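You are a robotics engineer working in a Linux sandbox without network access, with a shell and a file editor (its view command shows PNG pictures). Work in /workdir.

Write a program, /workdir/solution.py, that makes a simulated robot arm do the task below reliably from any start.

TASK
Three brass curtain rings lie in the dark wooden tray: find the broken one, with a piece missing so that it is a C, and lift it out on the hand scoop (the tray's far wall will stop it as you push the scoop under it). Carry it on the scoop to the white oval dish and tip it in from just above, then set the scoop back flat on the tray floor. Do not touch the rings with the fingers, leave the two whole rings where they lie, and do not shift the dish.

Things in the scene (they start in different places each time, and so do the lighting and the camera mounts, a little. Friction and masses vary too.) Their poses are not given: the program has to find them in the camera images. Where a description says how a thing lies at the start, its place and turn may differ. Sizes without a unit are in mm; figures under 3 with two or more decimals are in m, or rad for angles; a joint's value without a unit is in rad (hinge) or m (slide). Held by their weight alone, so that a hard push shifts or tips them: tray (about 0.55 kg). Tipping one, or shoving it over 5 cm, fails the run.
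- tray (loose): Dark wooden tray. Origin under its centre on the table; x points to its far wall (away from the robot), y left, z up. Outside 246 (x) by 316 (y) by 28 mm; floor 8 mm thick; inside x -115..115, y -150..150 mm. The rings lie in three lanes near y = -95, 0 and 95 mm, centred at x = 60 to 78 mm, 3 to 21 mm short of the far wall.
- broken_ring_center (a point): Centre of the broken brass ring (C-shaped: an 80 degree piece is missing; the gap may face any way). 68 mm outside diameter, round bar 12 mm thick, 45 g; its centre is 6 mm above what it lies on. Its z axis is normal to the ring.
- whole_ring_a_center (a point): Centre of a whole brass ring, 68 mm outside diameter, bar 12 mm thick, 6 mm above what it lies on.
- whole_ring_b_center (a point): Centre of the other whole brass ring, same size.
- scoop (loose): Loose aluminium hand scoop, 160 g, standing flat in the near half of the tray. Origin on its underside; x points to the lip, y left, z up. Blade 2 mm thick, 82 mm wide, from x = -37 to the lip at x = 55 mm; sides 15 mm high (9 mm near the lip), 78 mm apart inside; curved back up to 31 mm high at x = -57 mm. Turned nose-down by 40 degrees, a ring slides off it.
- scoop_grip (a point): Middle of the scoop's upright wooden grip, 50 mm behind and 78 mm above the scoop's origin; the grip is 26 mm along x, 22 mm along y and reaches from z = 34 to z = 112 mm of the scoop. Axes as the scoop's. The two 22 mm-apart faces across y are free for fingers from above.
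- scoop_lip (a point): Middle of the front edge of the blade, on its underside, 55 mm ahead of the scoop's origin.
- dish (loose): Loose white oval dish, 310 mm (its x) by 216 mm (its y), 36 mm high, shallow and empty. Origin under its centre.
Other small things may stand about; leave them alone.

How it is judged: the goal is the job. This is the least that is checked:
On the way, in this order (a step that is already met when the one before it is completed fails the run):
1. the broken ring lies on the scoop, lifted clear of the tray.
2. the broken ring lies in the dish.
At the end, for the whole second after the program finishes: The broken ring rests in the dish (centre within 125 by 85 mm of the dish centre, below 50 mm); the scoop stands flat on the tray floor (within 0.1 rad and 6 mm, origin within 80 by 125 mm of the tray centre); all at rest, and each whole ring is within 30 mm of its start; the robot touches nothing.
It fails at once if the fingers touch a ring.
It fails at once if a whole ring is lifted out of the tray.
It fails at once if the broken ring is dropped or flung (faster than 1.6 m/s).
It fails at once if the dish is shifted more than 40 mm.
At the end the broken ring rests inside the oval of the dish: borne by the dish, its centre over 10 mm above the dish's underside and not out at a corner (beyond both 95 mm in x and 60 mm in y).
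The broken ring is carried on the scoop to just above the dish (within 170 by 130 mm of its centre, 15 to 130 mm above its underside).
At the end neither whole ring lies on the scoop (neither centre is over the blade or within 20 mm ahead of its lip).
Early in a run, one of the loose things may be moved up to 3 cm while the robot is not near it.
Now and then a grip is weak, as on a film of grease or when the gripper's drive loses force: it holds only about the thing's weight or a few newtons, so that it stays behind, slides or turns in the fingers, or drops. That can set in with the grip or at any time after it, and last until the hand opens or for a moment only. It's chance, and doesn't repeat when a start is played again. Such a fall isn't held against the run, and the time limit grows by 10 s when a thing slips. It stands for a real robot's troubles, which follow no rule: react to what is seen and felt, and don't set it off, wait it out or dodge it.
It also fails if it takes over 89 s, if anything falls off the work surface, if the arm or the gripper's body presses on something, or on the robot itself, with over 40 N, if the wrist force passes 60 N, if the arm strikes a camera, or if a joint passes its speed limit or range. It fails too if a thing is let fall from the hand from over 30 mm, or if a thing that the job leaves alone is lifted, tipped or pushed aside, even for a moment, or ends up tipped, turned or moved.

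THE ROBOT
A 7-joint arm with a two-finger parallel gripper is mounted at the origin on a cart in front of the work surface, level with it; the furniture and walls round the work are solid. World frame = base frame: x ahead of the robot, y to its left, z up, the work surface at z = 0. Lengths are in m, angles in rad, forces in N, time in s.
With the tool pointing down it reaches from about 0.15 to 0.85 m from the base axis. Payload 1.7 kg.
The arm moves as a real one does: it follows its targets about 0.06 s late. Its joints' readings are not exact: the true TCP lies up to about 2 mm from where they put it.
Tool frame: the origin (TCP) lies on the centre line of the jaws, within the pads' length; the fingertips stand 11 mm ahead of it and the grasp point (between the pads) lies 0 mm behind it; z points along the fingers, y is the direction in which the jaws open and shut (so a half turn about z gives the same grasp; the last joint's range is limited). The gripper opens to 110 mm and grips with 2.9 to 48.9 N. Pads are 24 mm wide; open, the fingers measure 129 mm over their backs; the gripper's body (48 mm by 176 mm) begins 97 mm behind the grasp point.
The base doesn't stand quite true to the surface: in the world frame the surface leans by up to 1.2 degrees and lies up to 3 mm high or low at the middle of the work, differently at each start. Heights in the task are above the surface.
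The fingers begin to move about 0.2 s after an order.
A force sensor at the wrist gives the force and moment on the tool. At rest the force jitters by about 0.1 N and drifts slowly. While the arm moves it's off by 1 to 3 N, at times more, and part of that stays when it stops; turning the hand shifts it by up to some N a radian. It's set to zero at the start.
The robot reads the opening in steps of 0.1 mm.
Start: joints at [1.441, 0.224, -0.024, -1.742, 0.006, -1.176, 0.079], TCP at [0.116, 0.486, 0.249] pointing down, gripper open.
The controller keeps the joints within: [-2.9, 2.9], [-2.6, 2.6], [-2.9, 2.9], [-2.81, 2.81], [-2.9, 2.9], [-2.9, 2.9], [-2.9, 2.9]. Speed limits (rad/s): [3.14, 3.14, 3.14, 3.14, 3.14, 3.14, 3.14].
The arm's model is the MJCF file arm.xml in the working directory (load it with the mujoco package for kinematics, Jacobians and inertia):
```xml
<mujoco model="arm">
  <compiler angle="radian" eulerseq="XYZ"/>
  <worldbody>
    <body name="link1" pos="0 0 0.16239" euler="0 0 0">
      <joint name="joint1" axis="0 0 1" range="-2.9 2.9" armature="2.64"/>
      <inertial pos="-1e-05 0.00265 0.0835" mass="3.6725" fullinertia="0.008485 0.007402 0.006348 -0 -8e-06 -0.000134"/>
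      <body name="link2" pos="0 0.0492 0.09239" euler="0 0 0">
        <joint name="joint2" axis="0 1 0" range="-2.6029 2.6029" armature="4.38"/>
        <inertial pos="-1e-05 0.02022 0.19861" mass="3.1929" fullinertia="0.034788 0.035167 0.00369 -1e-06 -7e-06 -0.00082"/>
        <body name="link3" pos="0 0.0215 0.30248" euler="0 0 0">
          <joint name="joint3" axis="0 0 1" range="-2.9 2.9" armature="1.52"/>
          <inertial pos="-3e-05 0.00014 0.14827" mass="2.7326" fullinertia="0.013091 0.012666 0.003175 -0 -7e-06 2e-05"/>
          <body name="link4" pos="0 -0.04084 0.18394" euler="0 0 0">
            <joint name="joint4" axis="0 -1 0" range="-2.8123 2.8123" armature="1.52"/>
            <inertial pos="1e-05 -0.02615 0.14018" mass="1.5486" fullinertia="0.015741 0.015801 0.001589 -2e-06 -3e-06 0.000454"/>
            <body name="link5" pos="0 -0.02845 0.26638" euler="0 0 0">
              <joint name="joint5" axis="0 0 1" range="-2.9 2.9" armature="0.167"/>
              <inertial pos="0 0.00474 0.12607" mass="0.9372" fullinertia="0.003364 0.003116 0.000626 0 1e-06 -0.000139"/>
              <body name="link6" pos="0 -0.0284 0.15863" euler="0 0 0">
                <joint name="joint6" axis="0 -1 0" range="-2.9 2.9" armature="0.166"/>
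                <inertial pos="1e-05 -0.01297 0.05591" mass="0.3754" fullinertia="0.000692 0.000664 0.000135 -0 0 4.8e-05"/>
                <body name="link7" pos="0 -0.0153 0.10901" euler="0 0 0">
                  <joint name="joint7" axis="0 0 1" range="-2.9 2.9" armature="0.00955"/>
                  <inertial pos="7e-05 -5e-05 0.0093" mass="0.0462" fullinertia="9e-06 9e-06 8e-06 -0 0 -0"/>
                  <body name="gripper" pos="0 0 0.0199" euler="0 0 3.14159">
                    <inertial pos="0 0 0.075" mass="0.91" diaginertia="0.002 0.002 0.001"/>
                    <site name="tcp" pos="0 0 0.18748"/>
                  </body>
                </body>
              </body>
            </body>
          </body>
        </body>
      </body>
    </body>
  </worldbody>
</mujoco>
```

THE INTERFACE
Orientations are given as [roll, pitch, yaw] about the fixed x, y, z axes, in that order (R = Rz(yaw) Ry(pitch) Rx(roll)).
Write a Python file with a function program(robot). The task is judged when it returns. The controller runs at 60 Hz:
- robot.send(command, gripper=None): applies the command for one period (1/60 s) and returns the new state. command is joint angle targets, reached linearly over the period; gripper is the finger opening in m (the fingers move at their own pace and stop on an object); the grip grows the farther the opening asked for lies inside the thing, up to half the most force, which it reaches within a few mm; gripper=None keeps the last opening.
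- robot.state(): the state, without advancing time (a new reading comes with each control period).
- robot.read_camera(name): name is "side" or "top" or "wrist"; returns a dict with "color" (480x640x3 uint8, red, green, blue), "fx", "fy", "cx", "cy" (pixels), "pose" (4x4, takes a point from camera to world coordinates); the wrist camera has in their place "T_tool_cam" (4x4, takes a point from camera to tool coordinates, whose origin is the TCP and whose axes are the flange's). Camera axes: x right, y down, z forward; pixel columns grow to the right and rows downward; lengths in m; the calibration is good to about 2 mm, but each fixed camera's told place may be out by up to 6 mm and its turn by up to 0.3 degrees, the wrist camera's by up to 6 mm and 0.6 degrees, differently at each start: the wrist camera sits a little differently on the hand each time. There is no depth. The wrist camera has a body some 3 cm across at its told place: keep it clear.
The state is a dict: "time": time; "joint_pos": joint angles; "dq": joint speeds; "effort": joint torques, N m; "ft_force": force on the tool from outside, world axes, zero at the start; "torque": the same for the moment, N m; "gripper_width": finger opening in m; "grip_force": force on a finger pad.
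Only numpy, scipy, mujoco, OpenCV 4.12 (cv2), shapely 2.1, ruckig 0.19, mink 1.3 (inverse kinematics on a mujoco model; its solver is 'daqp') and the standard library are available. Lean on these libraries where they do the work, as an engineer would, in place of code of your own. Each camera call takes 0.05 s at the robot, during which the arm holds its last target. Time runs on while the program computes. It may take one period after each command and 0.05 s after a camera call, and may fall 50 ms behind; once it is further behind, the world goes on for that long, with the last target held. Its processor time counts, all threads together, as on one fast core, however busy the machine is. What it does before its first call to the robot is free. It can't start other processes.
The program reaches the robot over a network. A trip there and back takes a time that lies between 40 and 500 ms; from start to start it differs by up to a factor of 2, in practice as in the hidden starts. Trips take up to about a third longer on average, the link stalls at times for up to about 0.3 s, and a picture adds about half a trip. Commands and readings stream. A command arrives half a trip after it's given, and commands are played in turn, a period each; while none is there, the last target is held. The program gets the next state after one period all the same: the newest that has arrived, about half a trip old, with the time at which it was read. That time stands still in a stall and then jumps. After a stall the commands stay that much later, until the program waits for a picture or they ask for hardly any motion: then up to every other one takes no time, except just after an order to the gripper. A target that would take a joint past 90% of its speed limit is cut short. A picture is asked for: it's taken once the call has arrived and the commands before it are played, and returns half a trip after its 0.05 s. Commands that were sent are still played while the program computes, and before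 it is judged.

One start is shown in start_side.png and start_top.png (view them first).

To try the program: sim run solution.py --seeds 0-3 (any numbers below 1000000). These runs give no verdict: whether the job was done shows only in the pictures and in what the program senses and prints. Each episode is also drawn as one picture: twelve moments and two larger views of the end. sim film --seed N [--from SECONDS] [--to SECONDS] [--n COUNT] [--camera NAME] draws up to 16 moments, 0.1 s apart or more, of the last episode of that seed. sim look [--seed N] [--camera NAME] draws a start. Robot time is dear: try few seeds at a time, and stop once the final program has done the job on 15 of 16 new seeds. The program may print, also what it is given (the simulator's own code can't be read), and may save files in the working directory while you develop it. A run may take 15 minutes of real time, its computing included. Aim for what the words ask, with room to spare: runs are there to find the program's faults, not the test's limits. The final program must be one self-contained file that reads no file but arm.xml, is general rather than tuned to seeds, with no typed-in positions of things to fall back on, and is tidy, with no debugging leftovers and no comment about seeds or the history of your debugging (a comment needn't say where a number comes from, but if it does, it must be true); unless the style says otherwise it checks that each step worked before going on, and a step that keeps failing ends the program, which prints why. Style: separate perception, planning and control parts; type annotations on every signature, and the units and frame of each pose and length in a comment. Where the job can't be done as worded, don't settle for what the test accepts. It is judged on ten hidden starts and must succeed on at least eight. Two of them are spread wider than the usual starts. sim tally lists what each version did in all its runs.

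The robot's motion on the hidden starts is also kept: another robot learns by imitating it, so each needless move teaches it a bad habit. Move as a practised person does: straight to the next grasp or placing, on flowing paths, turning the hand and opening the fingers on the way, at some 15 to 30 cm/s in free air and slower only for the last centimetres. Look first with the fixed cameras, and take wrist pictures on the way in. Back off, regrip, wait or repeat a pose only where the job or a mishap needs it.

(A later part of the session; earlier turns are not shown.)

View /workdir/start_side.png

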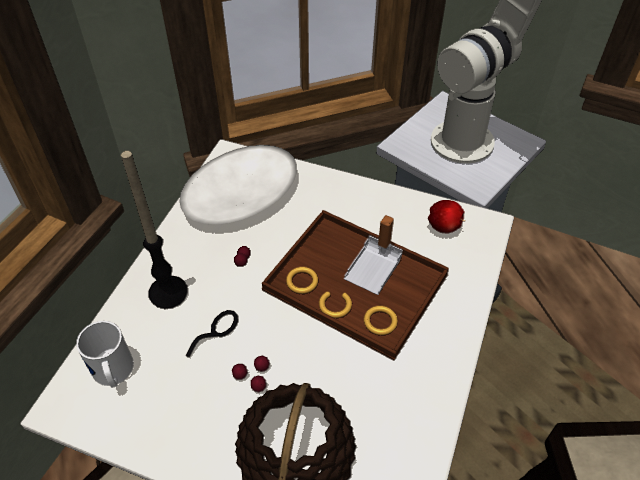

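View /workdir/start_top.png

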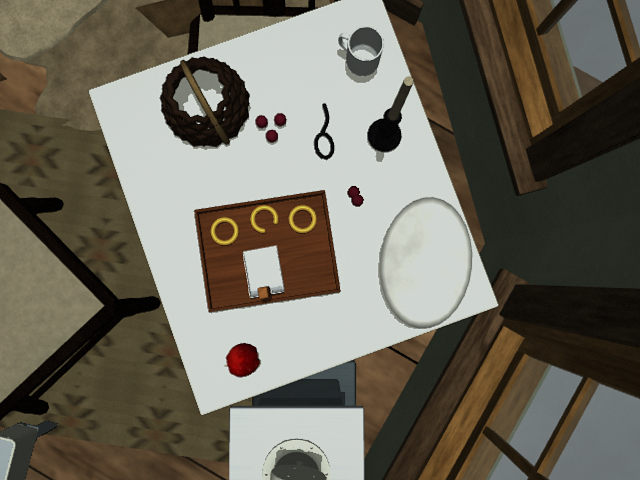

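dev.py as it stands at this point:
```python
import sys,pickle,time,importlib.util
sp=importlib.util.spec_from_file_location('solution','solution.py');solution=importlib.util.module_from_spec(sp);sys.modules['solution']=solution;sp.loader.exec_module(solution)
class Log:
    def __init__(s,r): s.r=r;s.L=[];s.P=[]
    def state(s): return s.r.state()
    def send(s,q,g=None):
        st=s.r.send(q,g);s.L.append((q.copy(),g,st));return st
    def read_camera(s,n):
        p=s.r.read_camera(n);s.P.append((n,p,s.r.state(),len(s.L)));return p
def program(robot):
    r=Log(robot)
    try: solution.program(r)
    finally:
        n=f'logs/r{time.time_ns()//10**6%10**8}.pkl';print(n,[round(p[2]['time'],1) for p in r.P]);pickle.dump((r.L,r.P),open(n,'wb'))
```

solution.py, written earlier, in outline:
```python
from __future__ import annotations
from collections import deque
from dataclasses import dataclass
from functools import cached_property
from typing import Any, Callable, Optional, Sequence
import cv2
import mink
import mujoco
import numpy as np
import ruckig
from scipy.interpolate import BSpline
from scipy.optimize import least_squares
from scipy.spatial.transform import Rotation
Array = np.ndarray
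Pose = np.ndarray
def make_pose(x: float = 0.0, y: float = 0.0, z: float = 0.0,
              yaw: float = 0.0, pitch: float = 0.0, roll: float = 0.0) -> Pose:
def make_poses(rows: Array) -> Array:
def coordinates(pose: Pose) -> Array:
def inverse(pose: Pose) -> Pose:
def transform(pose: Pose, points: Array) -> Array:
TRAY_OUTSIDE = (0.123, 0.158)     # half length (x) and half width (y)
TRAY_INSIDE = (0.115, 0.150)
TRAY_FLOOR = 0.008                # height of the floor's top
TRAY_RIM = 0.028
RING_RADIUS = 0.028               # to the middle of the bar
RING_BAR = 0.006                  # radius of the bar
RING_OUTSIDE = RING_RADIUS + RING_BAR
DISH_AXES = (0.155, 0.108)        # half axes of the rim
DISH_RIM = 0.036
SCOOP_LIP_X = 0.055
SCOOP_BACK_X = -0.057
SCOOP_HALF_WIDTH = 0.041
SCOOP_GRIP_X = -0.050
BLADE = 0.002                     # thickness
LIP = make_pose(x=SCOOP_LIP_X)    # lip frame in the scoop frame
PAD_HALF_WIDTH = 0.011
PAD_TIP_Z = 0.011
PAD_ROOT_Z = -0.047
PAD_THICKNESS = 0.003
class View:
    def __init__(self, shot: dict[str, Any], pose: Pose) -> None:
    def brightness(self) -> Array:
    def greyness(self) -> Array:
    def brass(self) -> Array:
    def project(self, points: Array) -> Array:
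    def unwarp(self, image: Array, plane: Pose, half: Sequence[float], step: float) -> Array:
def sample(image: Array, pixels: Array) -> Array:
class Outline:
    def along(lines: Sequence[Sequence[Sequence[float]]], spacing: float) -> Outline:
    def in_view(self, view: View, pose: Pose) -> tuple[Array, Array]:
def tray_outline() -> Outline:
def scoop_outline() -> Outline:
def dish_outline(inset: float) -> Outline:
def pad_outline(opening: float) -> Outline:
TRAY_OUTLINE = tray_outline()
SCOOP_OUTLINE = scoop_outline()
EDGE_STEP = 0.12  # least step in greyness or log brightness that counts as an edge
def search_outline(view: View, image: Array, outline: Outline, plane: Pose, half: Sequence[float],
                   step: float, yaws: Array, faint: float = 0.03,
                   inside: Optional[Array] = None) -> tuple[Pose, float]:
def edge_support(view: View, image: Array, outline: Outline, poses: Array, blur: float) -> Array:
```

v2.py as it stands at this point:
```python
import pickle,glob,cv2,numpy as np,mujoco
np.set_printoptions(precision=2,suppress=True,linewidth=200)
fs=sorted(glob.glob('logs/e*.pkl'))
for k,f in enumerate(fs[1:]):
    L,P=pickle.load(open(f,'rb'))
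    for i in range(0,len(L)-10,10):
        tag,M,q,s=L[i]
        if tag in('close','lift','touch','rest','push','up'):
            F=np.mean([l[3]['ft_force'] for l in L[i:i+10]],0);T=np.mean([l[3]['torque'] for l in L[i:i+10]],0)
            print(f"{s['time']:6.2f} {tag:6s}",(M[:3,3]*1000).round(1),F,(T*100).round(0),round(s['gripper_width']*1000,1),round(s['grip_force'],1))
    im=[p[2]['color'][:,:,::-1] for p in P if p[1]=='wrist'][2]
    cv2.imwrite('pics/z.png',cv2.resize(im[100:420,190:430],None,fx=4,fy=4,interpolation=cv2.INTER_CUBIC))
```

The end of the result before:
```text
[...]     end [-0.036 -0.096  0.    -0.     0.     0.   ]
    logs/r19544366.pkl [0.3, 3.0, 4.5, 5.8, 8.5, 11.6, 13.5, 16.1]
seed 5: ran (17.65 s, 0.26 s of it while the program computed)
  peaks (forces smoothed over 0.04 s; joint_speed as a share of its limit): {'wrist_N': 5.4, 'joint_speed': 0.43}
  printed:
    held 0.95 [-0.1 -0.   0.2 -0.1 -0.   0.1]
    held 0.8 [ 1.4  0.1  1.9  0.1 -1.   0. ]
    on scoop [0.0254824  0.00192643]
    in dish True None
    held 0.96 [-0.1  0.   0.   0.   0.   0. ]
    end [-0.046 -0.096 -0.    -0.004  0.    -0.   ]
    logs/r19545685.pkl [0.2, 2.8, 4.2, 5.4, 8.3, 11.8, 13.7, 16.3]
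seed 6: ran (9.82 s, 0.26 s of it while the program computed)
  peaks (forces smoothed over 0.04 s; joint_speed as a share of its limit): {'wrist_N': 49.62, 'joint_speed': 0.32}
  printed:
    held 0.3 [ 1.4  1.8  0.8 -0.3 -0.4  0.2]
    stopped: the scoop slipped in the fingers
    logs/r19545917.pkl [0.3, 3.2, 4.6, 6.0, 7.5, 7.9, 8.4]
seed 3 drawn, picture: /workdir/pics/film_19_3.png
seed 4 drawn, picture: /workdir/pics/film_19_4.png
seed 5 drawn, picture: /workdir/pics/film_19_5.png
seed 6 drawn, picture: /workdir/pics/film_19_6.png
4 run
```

```bash
cd /workdir; cat > show.py <<'E'
import sys,pickle,cv2,numpy as np,mujoco
from scipy.spatial.transform import Rotation as R
np.set_printoptions(precision=1,suppress=True,linewidth=200)
m=mujoco.MjModel.from_xml_path('arm.xml');d=mujoco.MjData(m)
def fk(q):
    d.qpos[:]=q;mujoco.mj_kinematics(m,d);return d.site_xpos[0]*1000
L,P=pickle.load(open(sys.argv[1],'rb'))
ims=[p[1]['color'][:,:,::-1].copy() for p in P[1:]]
for i,p in zip(ims,P[1:]): cv2.putText(i,f"{p[2]['time']:.1f}",(5,470),0,.8,(0,255,255),2)
while len(ims)%3: ims.append(0*ims[0])
M=np.vstack([np.hstack(ims[i:i+3]) for i in range(0,len(ims),3)]); cv2.imwrite(sys.argv[2],M if len(ims)<10 else cv2.resize(M,None,fx=.7,fy=.7,interpolation=cv2.INTER_AREA))
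if len(sys.argv)>3:
  a,b,k=float(sys.argv[3]),float(sys.argv[4]),int(sys.argv[5])
  for q,g,s in L[::k]:
    if a<s['time']<b: print(f"{s['time']:6.2f}",g,fk(q),fk(s['joint_pos']),s['ft_force'],(s['torque']*100).round(0),round(s['gripper_width']*1000,1),round(s['grip_force'],1))
E
python show.py logs/r19545917.pkl pics/a.png 3 7.5 4; echo; python show.py logs/r19544905.pkl pics/b.png 3 7.5 5
```

View /workdir/pics/a.png

View /workdir/pics/b.png

```text
  3.27 None [450.1 160.7 178. ] [449.9 160.9 177.7] [ 0.8 -1.6  0.3] [-6. 13.  6.] 60.0 0.0
  3.35 None [450.3 160.7 177.5] [449.9 160.8 177.7] [ 1.1 -1.5  0.3] [-6. 13.  6.] 60.0 0.0
  3.41 None [451.2 160.9 174.8] [449.9 160.7 177.8] [ 0.8 -1.4  0.3] [-7. 11.  6.] 60.0 0.0
  3.48 None [453.1 161.3 168.5] [450.  160.6 177.8] [ 1.1 -1.6  0.4] [-5. 11.  5.] 60.0 0.0
  3.55 None [455.7 161.8 158.8] [450.1 160.7 177.9] [ 1.2 -1.8  0.4] [-6. 11.  6.] 60.0 0.0
  3.62 None [458.2 161.9 147.3] [450.2 160.7 177.9] [ 1.1 -1.7  0.4] [-7. 12.  5.] 60.0 0.0
  3.67 None [460.3 161.9 135.5] [450.3 160.9 177.9] [ 0.6 -1.5  0.2] [-5. 13.  6.] 60.0 0.0
  3.73 None [462.5 161.8 123.7] [451.2 160.8 176.6] [ 0.7 -1.9  1.3] [-8. 15.  4.] 60.0 0.0
  3.82 None [464.7 161.8 111.9] [453.8 161.7 169.5] [ 0.6 -2.4  1.5] [-7. 11.  5.] 60.0 0.0
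  3.88 None [466.7 161.8 100.5] [456.5 162.5 160.7] [ 0.6 -1.6  0.9] [-7. 13.  3.] 60.0 0.0
  3.94 None [468.4 161.7  91.2] [459.6 162.9 149.6] [ 1.7 -0.5 -1.3] [-4.  9.  5.] 60.0 0.0
  4.00 0.0 [469.5 161.7  85.5] [461.1 162.5 140.7] [ 0.5 -1.5  1.2] [-7. 13.  4.] 60.0 0.0
  4.08 0.0 [469.9 161.7  83.3] [463.5 162.2 126. ] [-0.2 -2.4  0.6] [-8. 12.  6.] 60.0 0.0
  4.14 0.0 [470.  161.7  83. ] [465.2 162.  115.4] [ 1.  -1.7  0.2] [-8. 13.  5.] 60.0 0.0
  4.77 None [470.  161.7  83. ] [470.3 161.5  83.1] [ 1.  -2.2  0.3] [-10.   9.   6.] 21.9 24.4
  4.83 None [470.  161.7  83.6] [470.3 161.5  83.1] [ 0.9 -2.   0.4] [-16.   5.   4.] 21.9 24.4
  4.90 None [470.  161.7  86.4] [470.2 161.6  83.1] [ 0.9 -2.1  0.6] [-19.   5.   3.] 21.9 24.4
  4.97 None [470.3 162.   93. ] [470.2 161.6  83.1] [ 1.  -1.9  0.5] [-10.   6.   5.] 22.0 9.7
  5.03 None [471.5 163.3 103.7] [470.1 161.7  83.1] [ 0.7 -2.3  0.7] [-13.   5.   3.] 22.0 7.0
  5.08 None [475.5 167.3 116. ] [470.1 161.7  83.1] [ 0.7 -2.4  0.1] [-17.   8.   4.] 22.0 6.9
  5.17 None [484.  175.6 124. ] [469.5 162.2  83.6] [ 1.  -1.7 -0.8] [-7. 10.  7.] 22.0 6.9
  5.23 None [493.6 185.1 122.3] [468.2 162.1  86.1] [ 0.3 -1.7 -2. ] [-3. 14.  6.] 22.0 6.9
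  5.29 None [497.7 189.2 112.3] [468.1 162.   91.3] [ 0.7 -1.5 -1.4] [-4. 15.  6.] 22.0 6.9
  5.37 None [498.3 190.  104.5] [469.1 162.9 103.1] [ 0.7 -2.9 -1.7] [-17.  19.   1.] 22.0 6.9
  5.43 None [498.4 190.1 100.8] [472.9 166.8 116.1] [-0.5 -2.1 -0.4] [-9. 28.  5.] 22.0 6.9
  5.50 None [498.4 190.1  99.8] [482.6 175.  126.4] [-0.9 -3.1  2.5] [-19.  41.   2.] 21.7 24.5
  6.03 None [508.2 190.9 111.3] [508.2 190.9 111.3] [-2.5 -2.9 47.5] [-39.  -2.  -1.] 21.8 24.5
  6.09 None [508.2 191.  111.3] [508.2 191.  111.3] [-2.4 -3.  47.7] [-38.  -1.  -0.] 21.8 24.5
  6.15 None [508.2 190.9 111.3] [508.2 190.9 111.3] [-2.7 -2.7 47.6] [-37.  -1.   1.] 21.8 24.5
  6.22 None [508.2 190.9 111.3] [508.2 190.9 111.3] [-2.5 -3.  47.3] [-38.  -1.   1.] 21.8 24.5
  6.29 None [508.2 191.  111.3] [508.2 190.9 111.3] [-2.4 -2.8 47.4] [-39.   0.   1.] 21.8 24.5
  6.35 None [508.8 191.4 112.8] [509.  191.5 113.2] [ 0.8 -0.9  1.3] [1. 6. 5.] 21.8 24.4
  6.41 None [509.2 191.8 113.9] [509.2 191.8 113.9] [ 0.6 -1.3 -1.2] [-7. 10.  6.] 21.8 24.4
  6.49 None [508.9 191.6 113.3] [508.8 191.5 113.1] [ 0.4 -1.4 -1.4] [-4. 12.  4.] 21.8 24.4
  6.56 None [508.4 191.3 112.4] [508.3 191.2 112.3] [ 0.1 -1.8 -1.7] [-5. 12.  4.] 21.8 24.4
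  6.61 None [508.2 191.1 111.9] [508.2 191.1 111.9] [ 0.6 -1.2  0.5] [3. 9. 6.] 21.8 24.4
  6.67 None [508.2 191.1 111.9] [508.2 191.1 112. ] [ 0.3 -1.7 -1.7] [-8. 14.  5.] 21.8 24.4
  6.76 None [508.3 191.2 112.7] [508.3 191.2 112.7] [ 0.8 -1.6 -1.5] [-6.  9.  4.] 21.8 24.4
  6.83 None [508.3 191.2 112.7] [508.3 191.2 112.7] [ 1.  -1.5 -1.6] [-5.  8.  6.] 21.8 24.4
  6.89 None [508.3 191.2 112.6] [508.3 191.2 112.5] [ 0.8 -1.8 -1.4] [-5. 11.  6.] 21.8 24.4
  6.97 None [508.3 191.2 112.3] [508.2 191.1 112.2] [ 0.8 -1.6 -1.3] [-6. 10.  6.] 21.8 24.4

  3.02 None [471.  185.3 177.9] [470.8 184.8 178. ] [-0.1 -1.2 -0.2] [ 0. 15. -0.] 60.0 0.0
  3.12 None [471.1 185.8 175.7] [470.9 185.  178.1] [-0.1 -0.8 -0.4] [-2. 16. -2.] 60.0 0.0
  3.22 None [471.5 187.3 168.2] [471.  185.1 178.1] [ 0.1 -1.2 -0.2] [-0. 15. -0.] 60.0 0.0
  3.29 None [472.7 189.2 155.5] [471.  185.1 178.2] [-0.1 -1.2 -0.4] [-0. 15. -1.] 60.0 0.0
  3.38 None [475.1 190.2 140.9] [471.5 185.4 178.1] [-0.2 -1.3 -0.2] [-2. 16. -1.] 60.0 0.0
  3.46 None [478.3 190.1 126.2] [473.  186.5 176.1] [-0.3 -1.   0.6] [-1. 12. -2.] 60.0 0.0
  3.55 None [481.5 189.9 111.5] [473.7 188.7 166. ] [-0.8  0.2  0.9] [ 0. 15.  0.] 60.0 0.0
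  3.62 None [484.6 189.8  97.1] [474.1 190.8 153. ] [-0.3 -1.2 -0.3] [ 2. 19. -2.] 60.0 0.0
  3.71 None [487.2 189.7  85.1] [475.9 191.6 137.5] [-0.1 -0.2 -0.2] [ 1. 18. -1.] 60.0 0.0
  3.79 0.0 [488.6 189.6  78.6] [479.3 191.4 122.6] [ 0.5 -0.1 -0.2] [ 1. 16. -0.] 60.0 0.0
  3.88 0.0 [489.  189.6  77. ] [482.7 191.1 107.9] [-0.2 -0.6 -0.4] [ 0. 15.  1.] 60.0 0.0
  4.45 None [489.  189.6  76.9] [489.1 190.   77.1] [-0.4 -1.   0. ] [ 2. 16. -1.] 24.0 0.0
  4.53 None [489.  189.6  77.2] [489.1 190.   77.1] [-0.4 -0.9 -0.3] [ 0. 15. -1.] 21.9 24.4
  4.62 None [489.1 188.9  80.2] [489.1 190.   77.1] [-0.2 -1.  -0.3] [ 2. 14. -2.] 21.9 24.4
  4.71 None [490.2 182.5  86.3] [489.1 190.   77. ] [-0.3 -0.4 -0.4] [10. 19.  2.] 21.9 24.4
  4.78 None [492.5 168.6  91.5] [489.1 189.9  77.1] [-0.2 -0.6  0.3] [15. 13.  1.] 21.9 24.4
  4.88 None [495.5 151.2  94.9] [488.9 189.9  77.5] [ 0.  -0.3 -2.2] [ 2. 25. -0.] 21.9 24.4
  4.96 None [498.5 133.2  97.1] [487.1 188.6  79.8] [-1.   0.6 -3.3] [14. 38.  2.] 21.9 24.4
  5.04 None [501.7 115.2  98.5] [488.8 180.1  86.5] [ 0.1  0.6 -2.3] [13. 29.  4.] 21.9 24.4
  5.12 None [504.9  97.2  99.4] [492.4 164.3  92.6] [ 0.7 -0.7 -1.7] [ 5. 23. -1.] 21.9 24.4
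  5.22 None [508.   79.6  99.6] [496.  143.9  96.3] [-0.1 -1.8 -1.9] [-1. 23. -2.] 21.9 24.4
  5.27 None [510.7  65.2  98.5] [497.8 132.7  97.5] [ 0.9 -1.2 -2.7] [-1. 23. -0.] 21.9 24.4
  5.38 None [512.2  57.2  96.1] [502.1 107.1  99.1] [ 1.5 -0.6 -1.2] [ 2. 14. -1.] 21.9 24.5
  5.46 None [512.5  55.7  93.9] [505.   90.7  99.7] [-0.  -0.4 -2.1] [-2. 21.  1.] 21.9 24.4
  5.92 None [512.5  55.7  93.7] [512.3  55.4  94.1] [-0.2 -0.7 -2.3] [-2. 16. -1.] 21.9 24.4
  6.03 None [512.3  55.9  93.2] [512.3  55.8  94.1] [ 0.1 -0.8 -2. ] [-1. 16.  0.] 21.9 24.5
  6.11 None [511.9  56.5  91. ] [512.3  55.9  93.9] [ 0.1 -0.7 -2. ] [-1. 15.  0.] 21.9 24.5
  6.19 None [512.   57.3  87.9] [512.3  56.   93.8] [ 0.4 -0.5 -1.9] [-2. 15. -1.] 21.9 24.5
  6.28 None [515.9  57.9  86. ] [512.8  56.2  93.7] [ 0.2 -0.7 -1.9] [-2. 17. -1.] 21.9 24.4
  6.36 None [521.8  58.1  86. ] [513.6  57.   92. ] [ 0.8 -0.3 -2.1] [-3. 12.  0.] 21.9 24.4
  6.44 None [527.6  58.3  86. ] [513.3  57.8  89.6] [-1.2 -1.2  3.7] [-10. -16.  -5.] 21.9 24.5
  6.53 None [533.4  58.5  86.1] [513.9  58.7  87. ] [-2.5 -0.6  2.9] [ -2. -10.  -3.] 21.9 24.5
  6.62 None [539.3  58.6  86.1] [517.2  58.5  86.1] [-1.7 -0.5  2.7] [ 1.  3. -0.] 21.9 24.4
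  6.69 None [545.   58.8  86.1] [523.8  58.9  86.4] [-0.3 -0.  -1.2] [-1. 14. -0.] 21.9 24.4
  6.77 None [549.7  59.   86.1] [529.8  59.1  86.3] [-0.4 -0.   1.1] [ 3.  4. -1.] 21.9 24.5
  6.85 None [553.9  59.1  86.1] [535.8  58.9  86.3] [-1.4 -0.7  1.1] [ 4. -1. -1.] 21.9 24.5
  6.94 None [558.1  59.2  86.2] [542.1  58.8  86.4] [-1.6 -0.7  2.2] [ 1. -2.  1.] 21.9 24.5
  7.03 None [562.2  59.4  86.2] [548.3  58.9  86.4] [-0.9 -1.3  2.3] [ 3. -9. -0.] 21.9 24.5
  7.11 None [566.4  59.5  86.2] [552.1  58.9  86.4] [-1.  -0.9  3.1] [  3. -12.   0.] 21.9 24.5
  7.19 None [570.6  59.6  86.2] [556.   59.   86.5] [-1.6 -1.   3.5] [  4. -15.  -1.] 21.9 24.5
  7.28 None [574.7  59.7  86.2] [560.1  59.2  86.5] [-1.5 -0.9  3.1] [  2. -13.  -1.] 21.9 24.5
  7.32 None [578.9  59.9  86.2] [562.1  59.3  86.5] [-2.  -0.9  3.5] [  3. -16.  -0.] 21.9 24.4
  7.45 None [583.1  60.   86.2] [568.7  59.6  86.3] [-1.8 -0.6  3.5] [  2. -14.  -1.] 21.9 24.5
```

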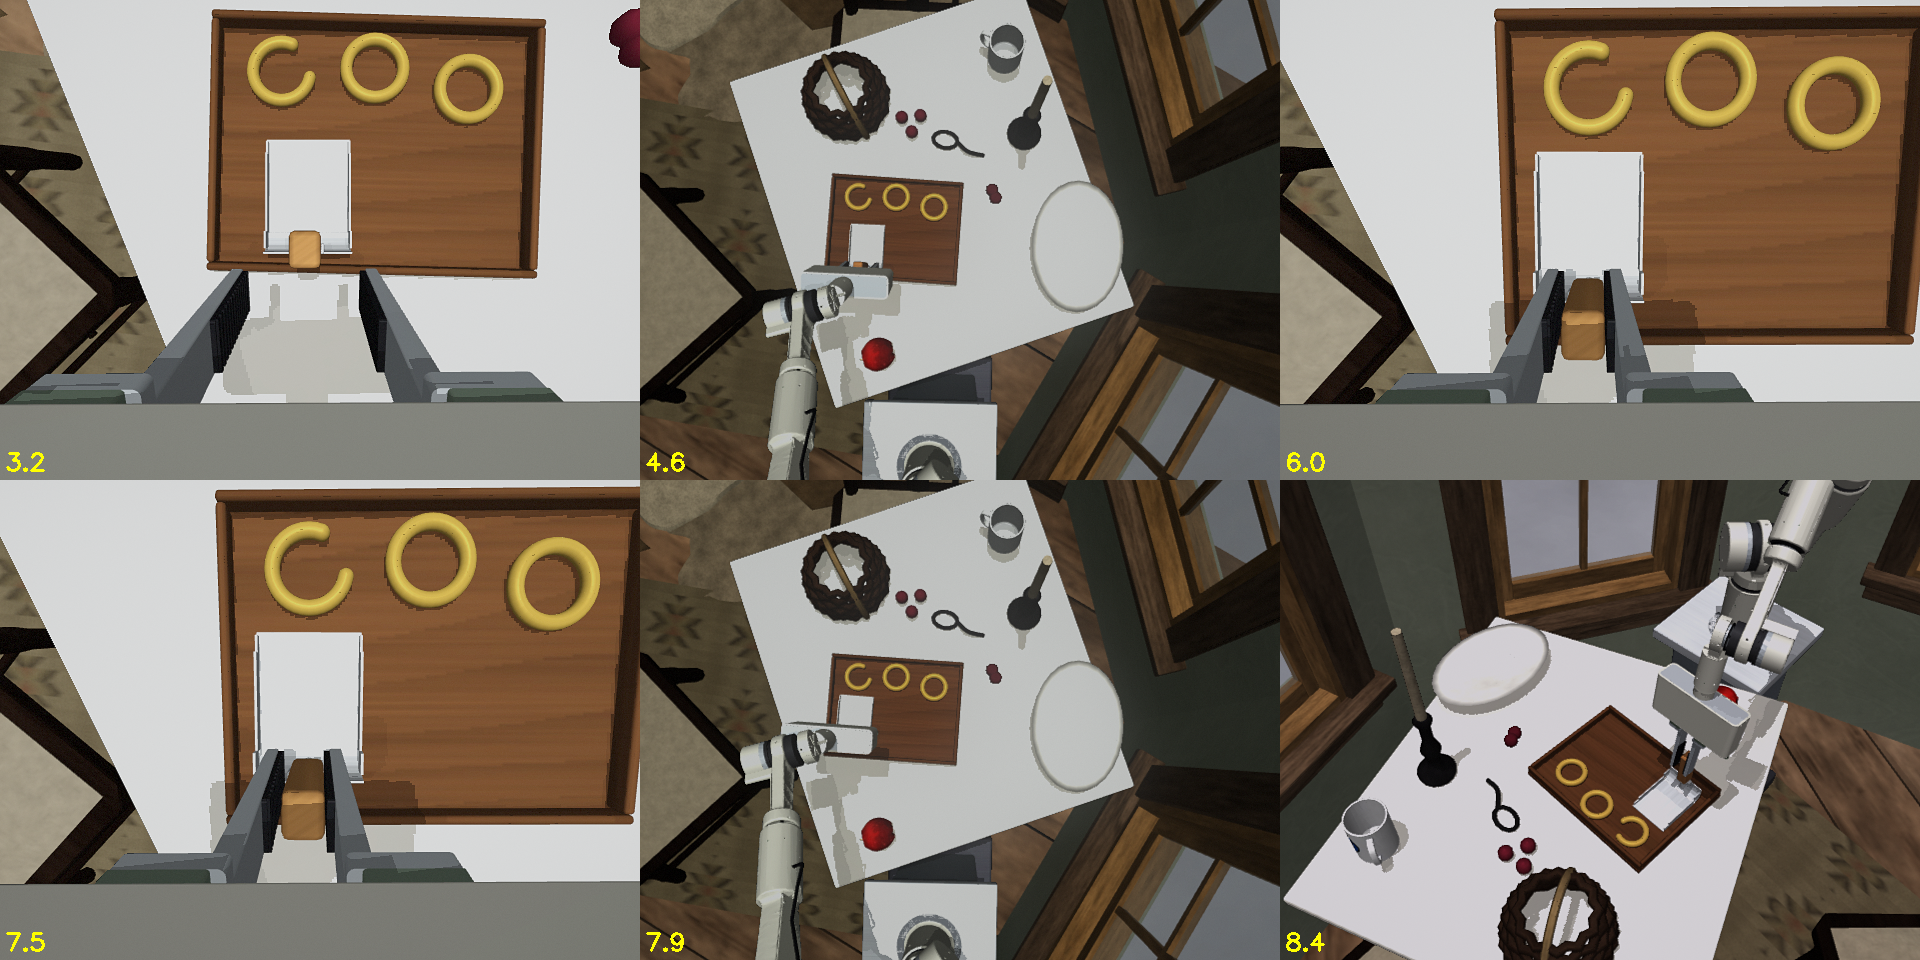

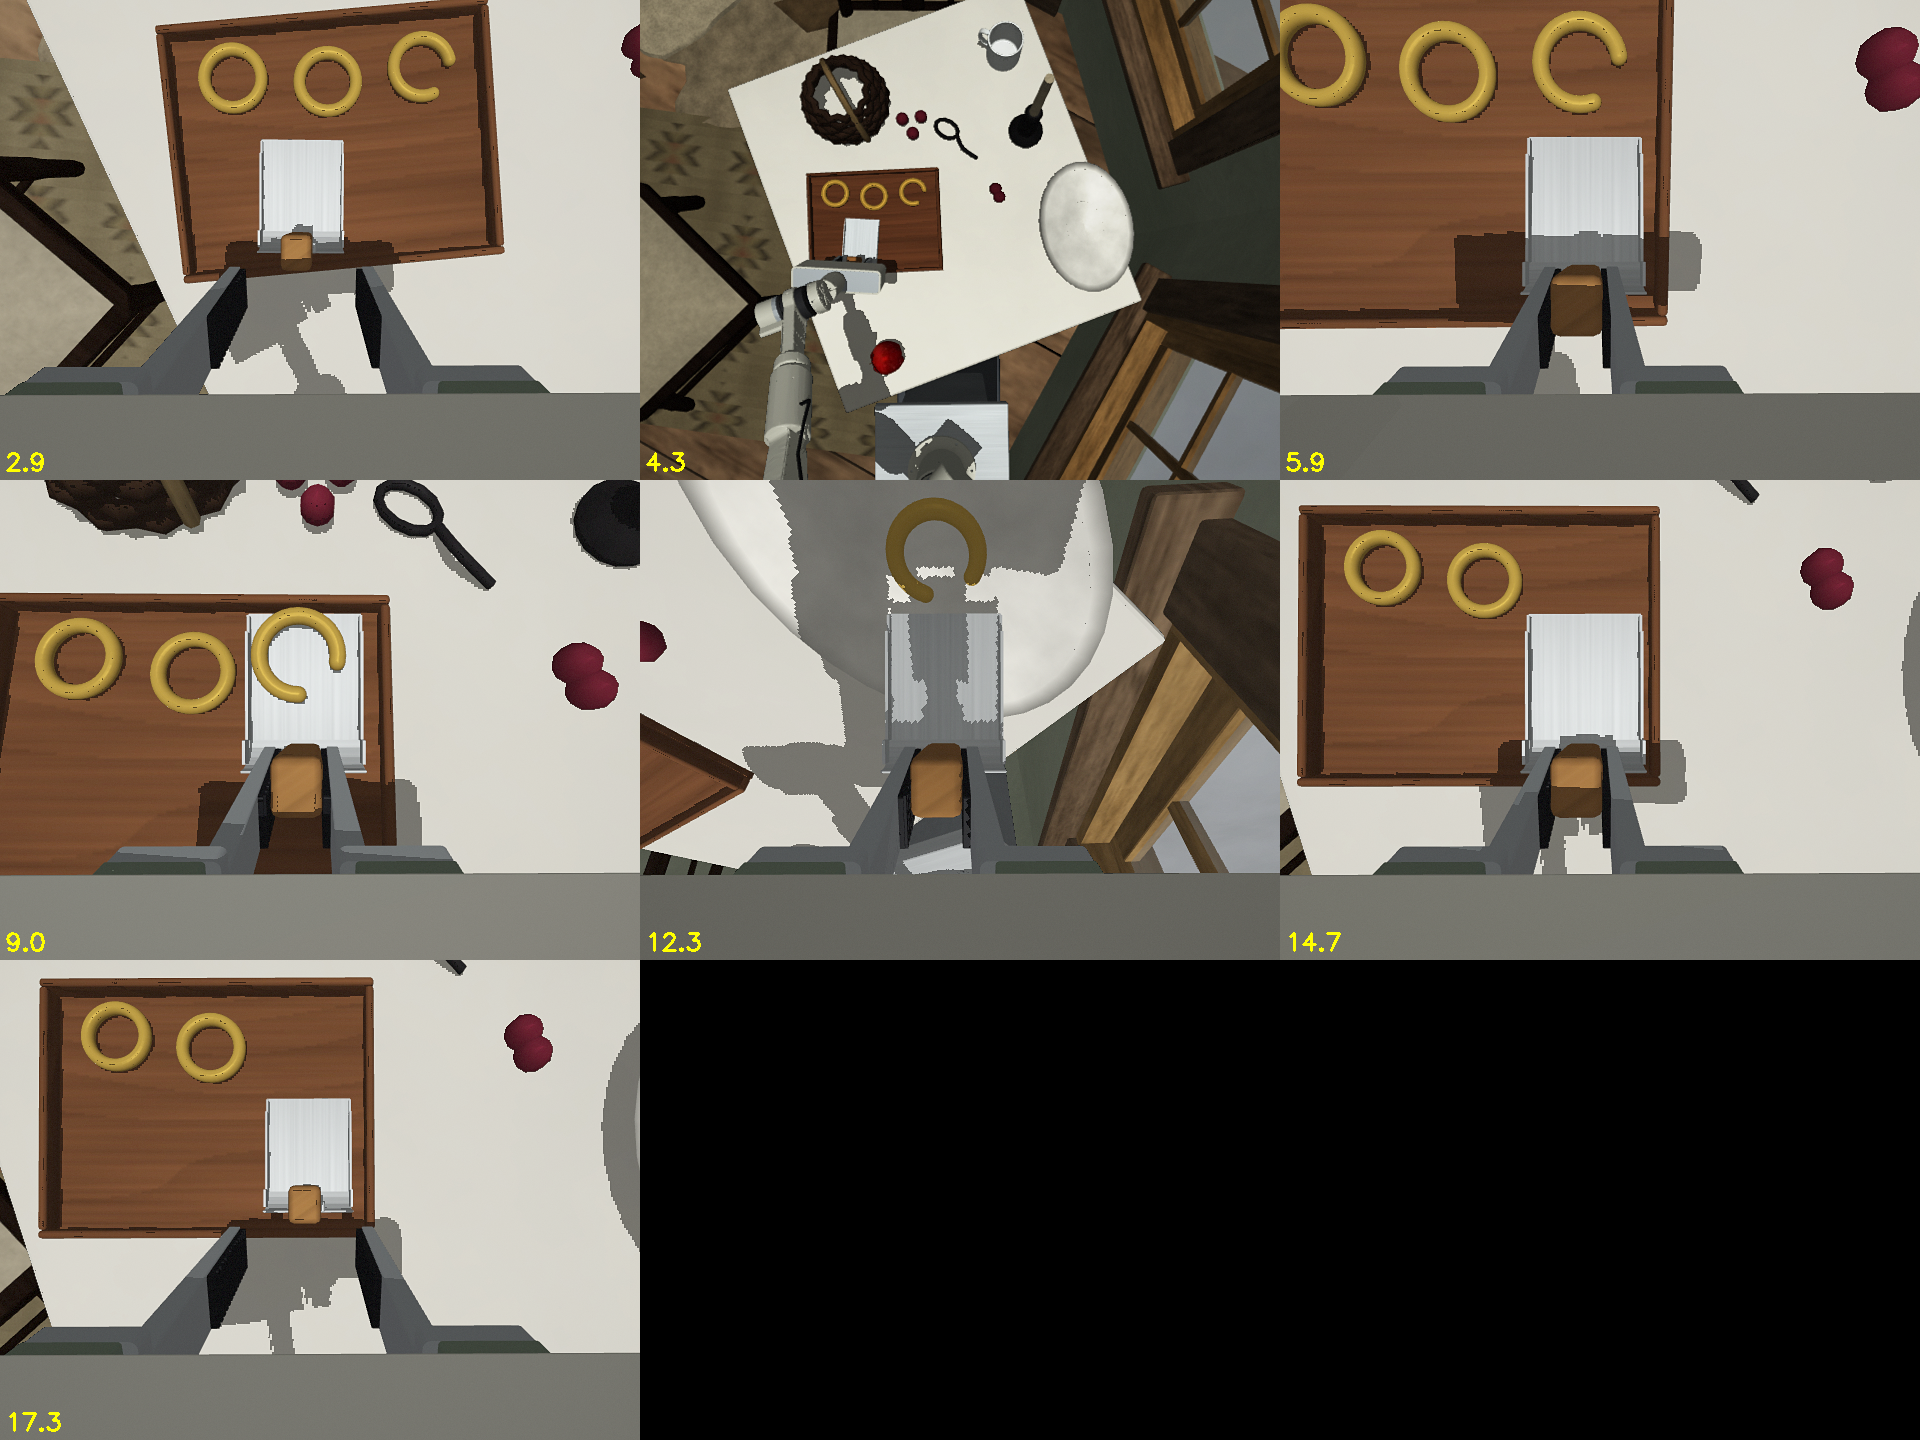

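```bash
cd /workdir; python show.py logs/r19544366.pkl pics/a.png 5.8 15.5 6 | cut -c1-130
cat > exp2.py <<'E'
import sys; sys.path.insert(0,'.')
from dev import solution as S
import numpy as np
def program(robot):
    j=S.Job(robot);e,a=j.eyes,j.arm
    e.survey();a.follow(S.plan_approach(e.scoop),opening=.06)
    v=e.wrist_view();e.update_tray(v);e.find_standing_scoop(v);a.follow(S.plan_reach(e.scoop))
    for o in (.0205,.022,.0217,.0213,.021,.020,.019,.018):
        for i in range(60 if o==.0205 else 40): s=robot.send(a.commanded.q,o)
        print(o,s['gripper_width'],s['grip_force'])
E
sim run exp2.py --seeds 7
```

```bash
cd /workdir; cat > t4.py <<'E'
import pickle,glob,solution as S
from solution import *
np.set_printoptions(precision=2,suppress=True,linewidth=220)
def c(p): return coordinates(p)*[1000,1000,1000,57.3,57.3,57.3]
m=mujoco.MjModel.from_xml_path('arm.xml');cf=mink.Configuration(m)
def fk(q): cf.update(q);return cf.get_transform_frame_to_world('tcp','site').as_matrix()
class Rb:
    def read_camera(s,n): return s.p[1]
    def state(s): return s.p[2]
cases=[]
for f in sorted(glob.glob('logs/r*.pkl')):
    L,P=pickle.load(open(f,'rb'));r=Rb();e=Eyes(r,lambda:fk(r.p[2]['joint_pos']));r.p=P[0];e.survey()
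    for k in (1,7):
        if k>=len(P) or P[k][0]!='wrist':continue
        r.p=P[k];v=e.wrist_view();e.update_tray(v);e.find_standing_scoop(v);cases.append((v,e.floor,e.scoop))
for dy,db,dl in ((0,0,0),(.0002,0,0),(.0002,-.0005,.0002),(.0002,-.001,.0002)):
    lip, back, y = SCOOP_LIP_X+dl, SCOOP_BACK_X+db, SCOOP_HALF_WIDTH+dy
    o=Outline.along([[(lip, 0.004 - y, BLADE), (lip, y - 0.004, BLADE)],[(0.040, y, 0.015), (-0.035, y, 0.015)],[(back, y - 0.002, 0.031), (back, 0.026, 0.031)],[(back, -0.026, 0.031), (back, 0.002 - y, 0.031)],[(-0.035, -y, 0.015), (0.040, -y, 0.015)]], 0.003)
    R=np.array([c(inverse(fl)@fit_outline(v,v.greyness,o,sp,(.01,.01,.01,.1,.1,.02),(2,2))[0])[[2,4,5]] for v,fl,sp in cases]);print(dy,db,dl,R.mean(0),R.std(0))
E
python t4.py
```

```text
  5.83 None [490.6 111.2  98.8] [489.5 110.5  98.9] [ 0.4  1.7 -1.6] [ 9. 11. -0.] 21.9 24.4
  5.92 None [492.4 111.4  95.3] [489.9 111.   99.1] [ 0.3  1.7 -1.9] [ 9. 11. -1.] 21.9 24.4
  6.03 None [498.  111.1  92. ] [490.1 111.3  99.2] [ 0.5  1.7 -1.8] [ 9. 12. -1.] 21.9 24.4
  6.13 None [505.  110.5  91.8] [490.8 111.7  99. ] [ 0.1  2.1 -1.5] [ 8. 14. -1.] 21.9 24.4
  6.22 None [512.  109.8  91.6] [493.5 112.1  95.6] [ 0.5  2.2 -1.1] [ 7. 16. -1.] 21.9 24.4
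  6.33 None [518.3 109.2  91.5] [500.  111.6  91.8] [-0.6  1.6 -2. ] [ 7. 14. -2.] 21.9 24.5
  6.42 None [523.3 108.7  91.3] [507.3 110.6  91.9] [-0.1  1.7 -2.5] [ 7. 18. -1.] 21.9 24.4
  6.53 None [528.3 108.2  91.2] [514.9 109.5  91.7] [ 0.2  1.8 -2. ] [ 6. 30. -1.] 21.9 24.5
  6.63 None [533.2 107.7  91. ] [520.4 108.9  91.4] [ 0.3  1.4 -1.6] [ 9. 15. -1.] 21.9 24.4
  6.72 None [538.2 107.2  90.9] [524.3 108.4  91.3] [-0.1  2.1 -1.3] [ 8. 14. -0.] 21.9 24.4
  6.81 None [543.2 106.8  90.7] [528.4 108.1  91.3] [-0.4  2.2 -1.9] [ 8. 15. -1.] 21.9 24.4
  6.91 None [548.2 106.3  90.6] [533.4 107.8  91.2] [ 0.4  2.2 -1. ] [ 8. 11. -1.] 21.9 24.4
  7.03 None [553.1 105.8  90.5] [539.3 107.2  91. ] [-0.2  1.9 -0.4] [ 8. 12. -1.] 21.9 24.4
  7.13 None [558.1 105.3  90.3] [544.7 106.7  90.9] [ 0.1  1.6 -0.4] [ 9.  8. -0.] 21.9 24.4
  7.22 None [563.1 104.8  90.2] [549.2 106.2  90.8] [-0.6  1.6  0.4] [10.  8. -1.] 21.9 24.4
  7.33 None [567.8 104.4  90. ] [554.6 105.7  90.6] [0.1 2.2 1. ] [10.  5. -1.] 21.9 24.4
  7.43 None [569.4 104.2  90. ] [559.6 105.2  90.5] [-0.8  2.1  1. ] [ 9.  4. -1.] 21.9 24.4
  7.52 None [569.2 104.2  90.1] [563.8 104.8  90.4] [-1.5  1.7  1.5] [11.  3. -2.] 21.9 24.5
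  7.62 None [567.5 104.4  91.5] [568.8 104.3  90.2] [-0.2  2.   1.8] [10. -5. -1.] 21.9 24.4
  7.72 None [562.2 104.9  95.3] [570.2 104.1  90.1] [-0.8  2.   1.9] [ 15. -14.   1.] 21.9 24.5
  7.83 None [554.7 105.7  99.9] [570.1 104.3  90. ] [1.  0.8 0.8] [-16. -26. -11.] 21.9 24.5
  7.93 None [547.9 106.4 103.4] [567.3 105.1  90.3] [ 1.1  2.8 -2.8] [10. 14. -2.] 21.9 24.4
  8.01 None [544.5 106.7 105. ] [562.7 105.2  92.8] [ 1.   2.4 -2.3] [ 9. 18. -1.] 21.9 24.4
  8.12 None [544.1 106.8 105.2] [552.7 105.9  98.6] [ 0.4  1.2 -2.5] [ 9. 34. -2.] 21.9 24.4
  8.62 None [544.1 106.7 106.2] [543.7 107.4 104.9] [ 0.5  1.7 -2.5] [11. 43.  0.] 21.9 24.4
  8.72 None [543.8 106.1 113.1] [543.9 106.9 105. ] [ 0.2  1.9 -2.6] [10. 43.  1.] 21.9 24.4
  8.80 None [541.3 100.5 128.4] [543.9 106.7 105. ] [ 0.5  1.8 -2.5] [10. 43. -0.] 21.9 24.4
  8.90 None [534.   83.7 145. ] [544.2 106.  105.8] [ 0.8  2.1 -3. ] [11. 43.  1.] 21.9 24.5
  9.01 None [523.7  60.2 155.8] [543.  104.4 113.8] [ 0.2  1.9 -3.2] [14. 46.  1.] 21.9 24.4
  9.11 None [512.9  35.1 161.9] [540.9  98.7 129.9] [ 0.9  2.8 -1.5] [28. 37.  6.] 21.9 24.5
  9.21 None [501.9   9.6 165.3] [535.2  81.8 148.4] [ 1.3  2.8 -0.2] [17. 30.  2.] 21.9 24.4
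  9.31 None [491.  -16.2 166.9] [524.6  57.7 159.4] [ 0.6  2.6 -1.3] [13. 42.  1.] 21.9 24.4
  9.42 None [480.1 -42.  167.2] [512.   29.9 164.9] [ 0.6  2.9 -2.4] [15. 40. -1.] 21.9 24.4
  9.52 None [469.4 -67.8 166.8] [499.7   3.7 166.7] [ 1.4  1.3 -2.2] [14. 43.  0.] 21.9 24.4
  9.62 None [458.9 -93.8 166. ] [488.4 -22.6 167.4] [ 0.8  1.5 -2.1] [17. 42. -1.] 21.9 24.4
  9.72 None [ 448.6 -119.8  164.5] [477.4 -48.9 167.4] [ 0.5  2.4 -1.2] [18. 42. -1.] 21.9 24.4
  9.81 None [ 438.8 -145.8  161.9] [467.4 -72.6 166.9] [ 1.   1.2 -2. ] [20. 42.  0.] 21.9 24.4
  9.92 None [ 429.8 -171.9  157. ] [ 456.  -100.6  165.9] [ 0.1  1.2 -1.7] [21. 43. -0.] 21.9 24.4
 10.00 None [ 427.4 -190.7  141.6] [ 447.8 -122.3  164.8] [ 0.2  1.4 -1.4] [23. 38.  1.] 21.9 24.4
 10.10 None [ 433.9 -193.6  130.3] [ 436.7 -149.3  162.2] [-0.7  2.4 -2.8] [20. 40. -4.] 21.9 24.4
 10.22 None [ 439.7 -196.1  128.4] [ 425.5 -179.4  155.8] [ 0.   3.2 -0.4] [17. 36. -2.] 21.9 24.4
 10.31 None [ 445.7 -198.8  131.1] [ 423.2 -194.6  141.8] [-1.2 -0.3 -3.1] [-2. 50. -9.] 21.9 24.4
 10.42 None [ 452.1 -201.7  135.3] [ 433.  -197.2  128.9] [ 0.9  2.8 -3.8] [15.  9. -0.] 21.9 24.4
 10.52 None [ 458.9 -204.7  139.7] [ 439.1 -199.2  128.1] [ 0.3  2.1 -3.5] [11.  8. -3.] 21.9 24.4
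 10.61 None [ 466.  -207.9  143.8] [ 444.7 -201.3  131.6] [ 0.2  2.  -2.3] [ 8.  1. -3.] 21.9 24.4
 10.71 None [ 473.4 -211.2  147.6] [ 451.7 -204.1  136.6] [ 0.8  1.8 -2.1] [ 5. -9. -3.] 21.9 24.4
 10.82 None [ 481.1 -214.6  151. ] [ 459.4 -207.3  141.5] [ 0.6  1.9 -2.4] [  1. -15.  -3.] 21.9 24.4
 10.90 None [ 489.  -218.2  153.8] [ 465.4 -210.   144.9] [-0.2  2.2 -1.6] [ -3. -20.  -3.] 21.9 24.4
 11.02 None [ 496.6 -221.5  156. ] [ 474.3 -214.   149.3] [ 1.1  2.3 -0.5] [-10. -33.  -2.] 21.9 24.4
 11.11 None [ 501.5 -223.8  157.2] [ 481.4 -217.2  152.3] [ 0.7  1.9 -1.3] [-10. -38.  -3.] 21.9 24.4
 11.20 None [ 502.9 -224.4  157.5] [ 488.7 -220.4  154.8] [ 1.   1.6 -1.3] [-15. -44.  -5.] 21.9 24.5
 11.68 None [ 502.9 -224.4  157.6] [ 502.5 -225.8  157.8] [ 1.3  1.9 -1.3] [-19. -57.  -6.] 21.9 24.4
 11.79 None [ 501.4 -223.6  160.3] [ 502.7 -225.1  157.9] [ 1.5  1.8 -1.3] [-22. -58.  -6.] 21.9 24.4
 11.90 None [ 496.3 -220.2  169.3] [ 502.8 -224.7  157.9] [ 1.4  1.6 -1.3] [-20. -59.  -5.] 21.9 24.5
 12.00 None [ 487.7 -210.6  183.4] [ 502.5 -224.1  158.2] [ 1.7  1.2 -1.3] [-22. -58.  -3.] 21.9 24.4
 12.10 None [ 478.5 -191.7  196.6] [ 500.8 -222.6  160.5] [ 2.3  0.8 -2.6] [-27. -70.  -4.] 21.9 24.4
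 12.20 None [ 471.5 -165.8  203.8] [ 494.9 -219.1  169.7] [ 2.3  1.  -2.6] [-28. -62.  -1.] 21.9 24.4
 12.30 None [ 467.3 -138.2  205.4] [ 485.5 -208.6  184.6] [-0.   0.1 -2.2] [-25. -42.   1.] 21.9 24.4
 12.40 None [ 465.1 -110.4  203.4] [ 476.  -187.5  198.9] [ 1.3 -0.3 -0.5] [-13. -28.  -0.] 21.9 24.4
 12.50 None [464.3 -82.7 199.2] [ 469.1 -159.6  206.2] [-0.6  0.8 -0.3] [ -1. -15.  -3.] 21.9 24.4
 12.59 None [464.  -55.4 193.3] [ 465.8 -133.2  207.1] [ 0.7  3.1 -1.3] [  3. -11.  -3.] 21.9 24.4
 12.69 None [464.  -28.5 185.6] [ 463.9 -104.9  204.3] [ 1.3  2.7 -1.1] [ 6. -4. -3.] 21.9 24.4
 12.80 None [464.4  -3.5 175.1] [463.1 -75.5 199.1] [ 0.7  1.7 -2.1] [7. 1. 1.] 21.9 24.4
 12.89 None [464.8  13.4 162.4] [462.9 -51.4 193.4] [ 0.8  1.6 -1.2] [ 6.  5. -1.] 21.9 24.4
 13.00 None [465.   18.8 152.2] [463.1 -22.4 184.5] [ 1.1  2.6 -0.9] [11. 13.  1.] 21.9 24.4
 13.10 None [465.   19.1 149. ] [463.2   1.9 173.4] [ 0.2  3.4 -1.6] [19. 18.  1.] 21.9 24.4
 13.56 None [465.   19.1 148.7] [464.4  18.7 149.1] [ 0.3  1.9 -1.8] [ 9. 24. -0.] 21.9 24.5
 13.65 None [464.9  19.  145.5] [464.7  18.6 149.2] [ 0.3  2.  -1.8] [10. 24.  1.] 21.9 24.4
 13.75 None [464.5  18.7 134.3] [464.8  18.7 149. ] [ 0.3  1.7 -1.8] [ 9. 24. -1.] 21.9 24.4
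 13.86 None [464.   18.3 118.1] [465.4  19.  148.5] [ 0.2  1.5 -1.6] [ 9. 28. -0.] 21.9 24.5
 13.95 None [463.5  17.9 102.8] [466.6  19.2 145.1] [ 0.3  1.9 -1.2] [10. 22. -0.] 21.9 24.5
 14.06 None [463.3  17.7  93.8] [466.   19.  132.2] [ 0.4  2.5 -1.3] [ 9. 23.  1.] 21.9 24.5
 14.16 None [463.2  17.7  89.3] [464.5  18.4 114.6] [ 0.9  2.4 -2.1] [ 9. 27. -1.] 21.9 24.5
 14.26 None [463.1  17.7  85.3] [463.3  17.8  99.3] [ 0.4  1.7 -2.8] [10. 26. -2.] 21.9 24.4
 14.36 None [463.1  17.6  82.4] [462.8  17.5  91.3] [-0.1  1.6 -2.1] [ 9. 26.  1.] 21.9 24.4
 14.46 0.06 [463.1  17.6  82.2] [463.5  17.5  88.3] [ 0.3  1.3 -1.1] [ 8. 23. -1.] 21.9 24.5
 14.56 0.06 [463.1  17.6  82.2] [463.7  17.7  84.9] [ 0.6  1.5 -1.2] [ 7. 22. -1.] 21.9 24.5
 14.66 0.06 [463.1  17.6  82.2] [463.4  17.7  82.6] [-2.6  2.6 11.7] [32. 38.  1.] 21.9 24.5
 14.74 0.06 [463.1  17.6  82.2] [463.4  17.6  82.6] [-2.4  2.5 10. ] [32. 30.  2.] 21.9 24.5
 14.86 0.06 [463.1  17.6  82.2] [463.3  17.6  82.5] [-0.1  1.6 -0.9] [ 8. 18. -2.] 23.1 0.0
 14.96 None [463.   17.6  82.4] [463.5  17.7  82.5] [ 0.1  1.7 -0.1] [ 9. 13.  0.] 35.6 0.0
 15.06 None [462.4  17.7  85.6] [463.5  17.7  82.5] [ 0.2  1.7 -0.1] [ 7. 14.  0.] 51.2 0.0
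 15.16 None [460.3  18.   97. ] [463.5  17.7  82.5] [ 0.3  1.6 -0.3] [ 9. 14.  0.] 58.9 0.0
 15.26 None [456.6  18.5 116.5] [463.4  17.7  82.5] [ 1.   1.2 -0.1] [ 5. 10. -1.] 59.9 0.0
 15.35 None [452.4  19.1 138.7] [461.   18.1  84.9] [ 0.7  1.  -1.4] [ 9. 14. -1.] 60.0 0.0
 15.45 None [448.8  19.6 157.5] [457.7  17.8  97.1] [ 0.2  2.1 -0.3] [ 8. 14. -1.] 60.0 0.0
seed 7: ran (10.73 s, 0.13 s of it while the program computed)
  peaks (forces smoothed over 0.04 s; joint_speed as a share of its limit): {'wrist_N': 1.55, 'joint_speed': 0.22}
  printed:
    0.0205 0.021896000000000002 24.447729885578156
    0.022 0.022015 0.3925075242295861
    0.0217 0.021896000000000002 10.923150032758713
    0.0213 0.021896000000000002 24.449045062065125
    0.021 0.021896000000000002 24.449178278446198
    0.02 0.021896000000000002 24.44911926984787
    0.019 0.021896000000000002 24.449021816253662
    0.018 0.021896000000000002 24.449056684970856
seed 7 drawn, picture: /workdir/pics/film_20_7.png
1 run
```

```text
0 0 0 [ 1.81  0.67 -0.08] [0.52 0.27 0.16]
0.0002 0 0 [ 0.26 -0.01 -0.09] [0.51 0.25 0.15]
0.0002 -0.0005 0.0002 [ 0.21  0.88 -0.08] [0.5  0.28 0.16]
0.0002 -0.001 0.0002 [ 0.14  1.5  -0.06] [0.51 0.28 0.15]
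```

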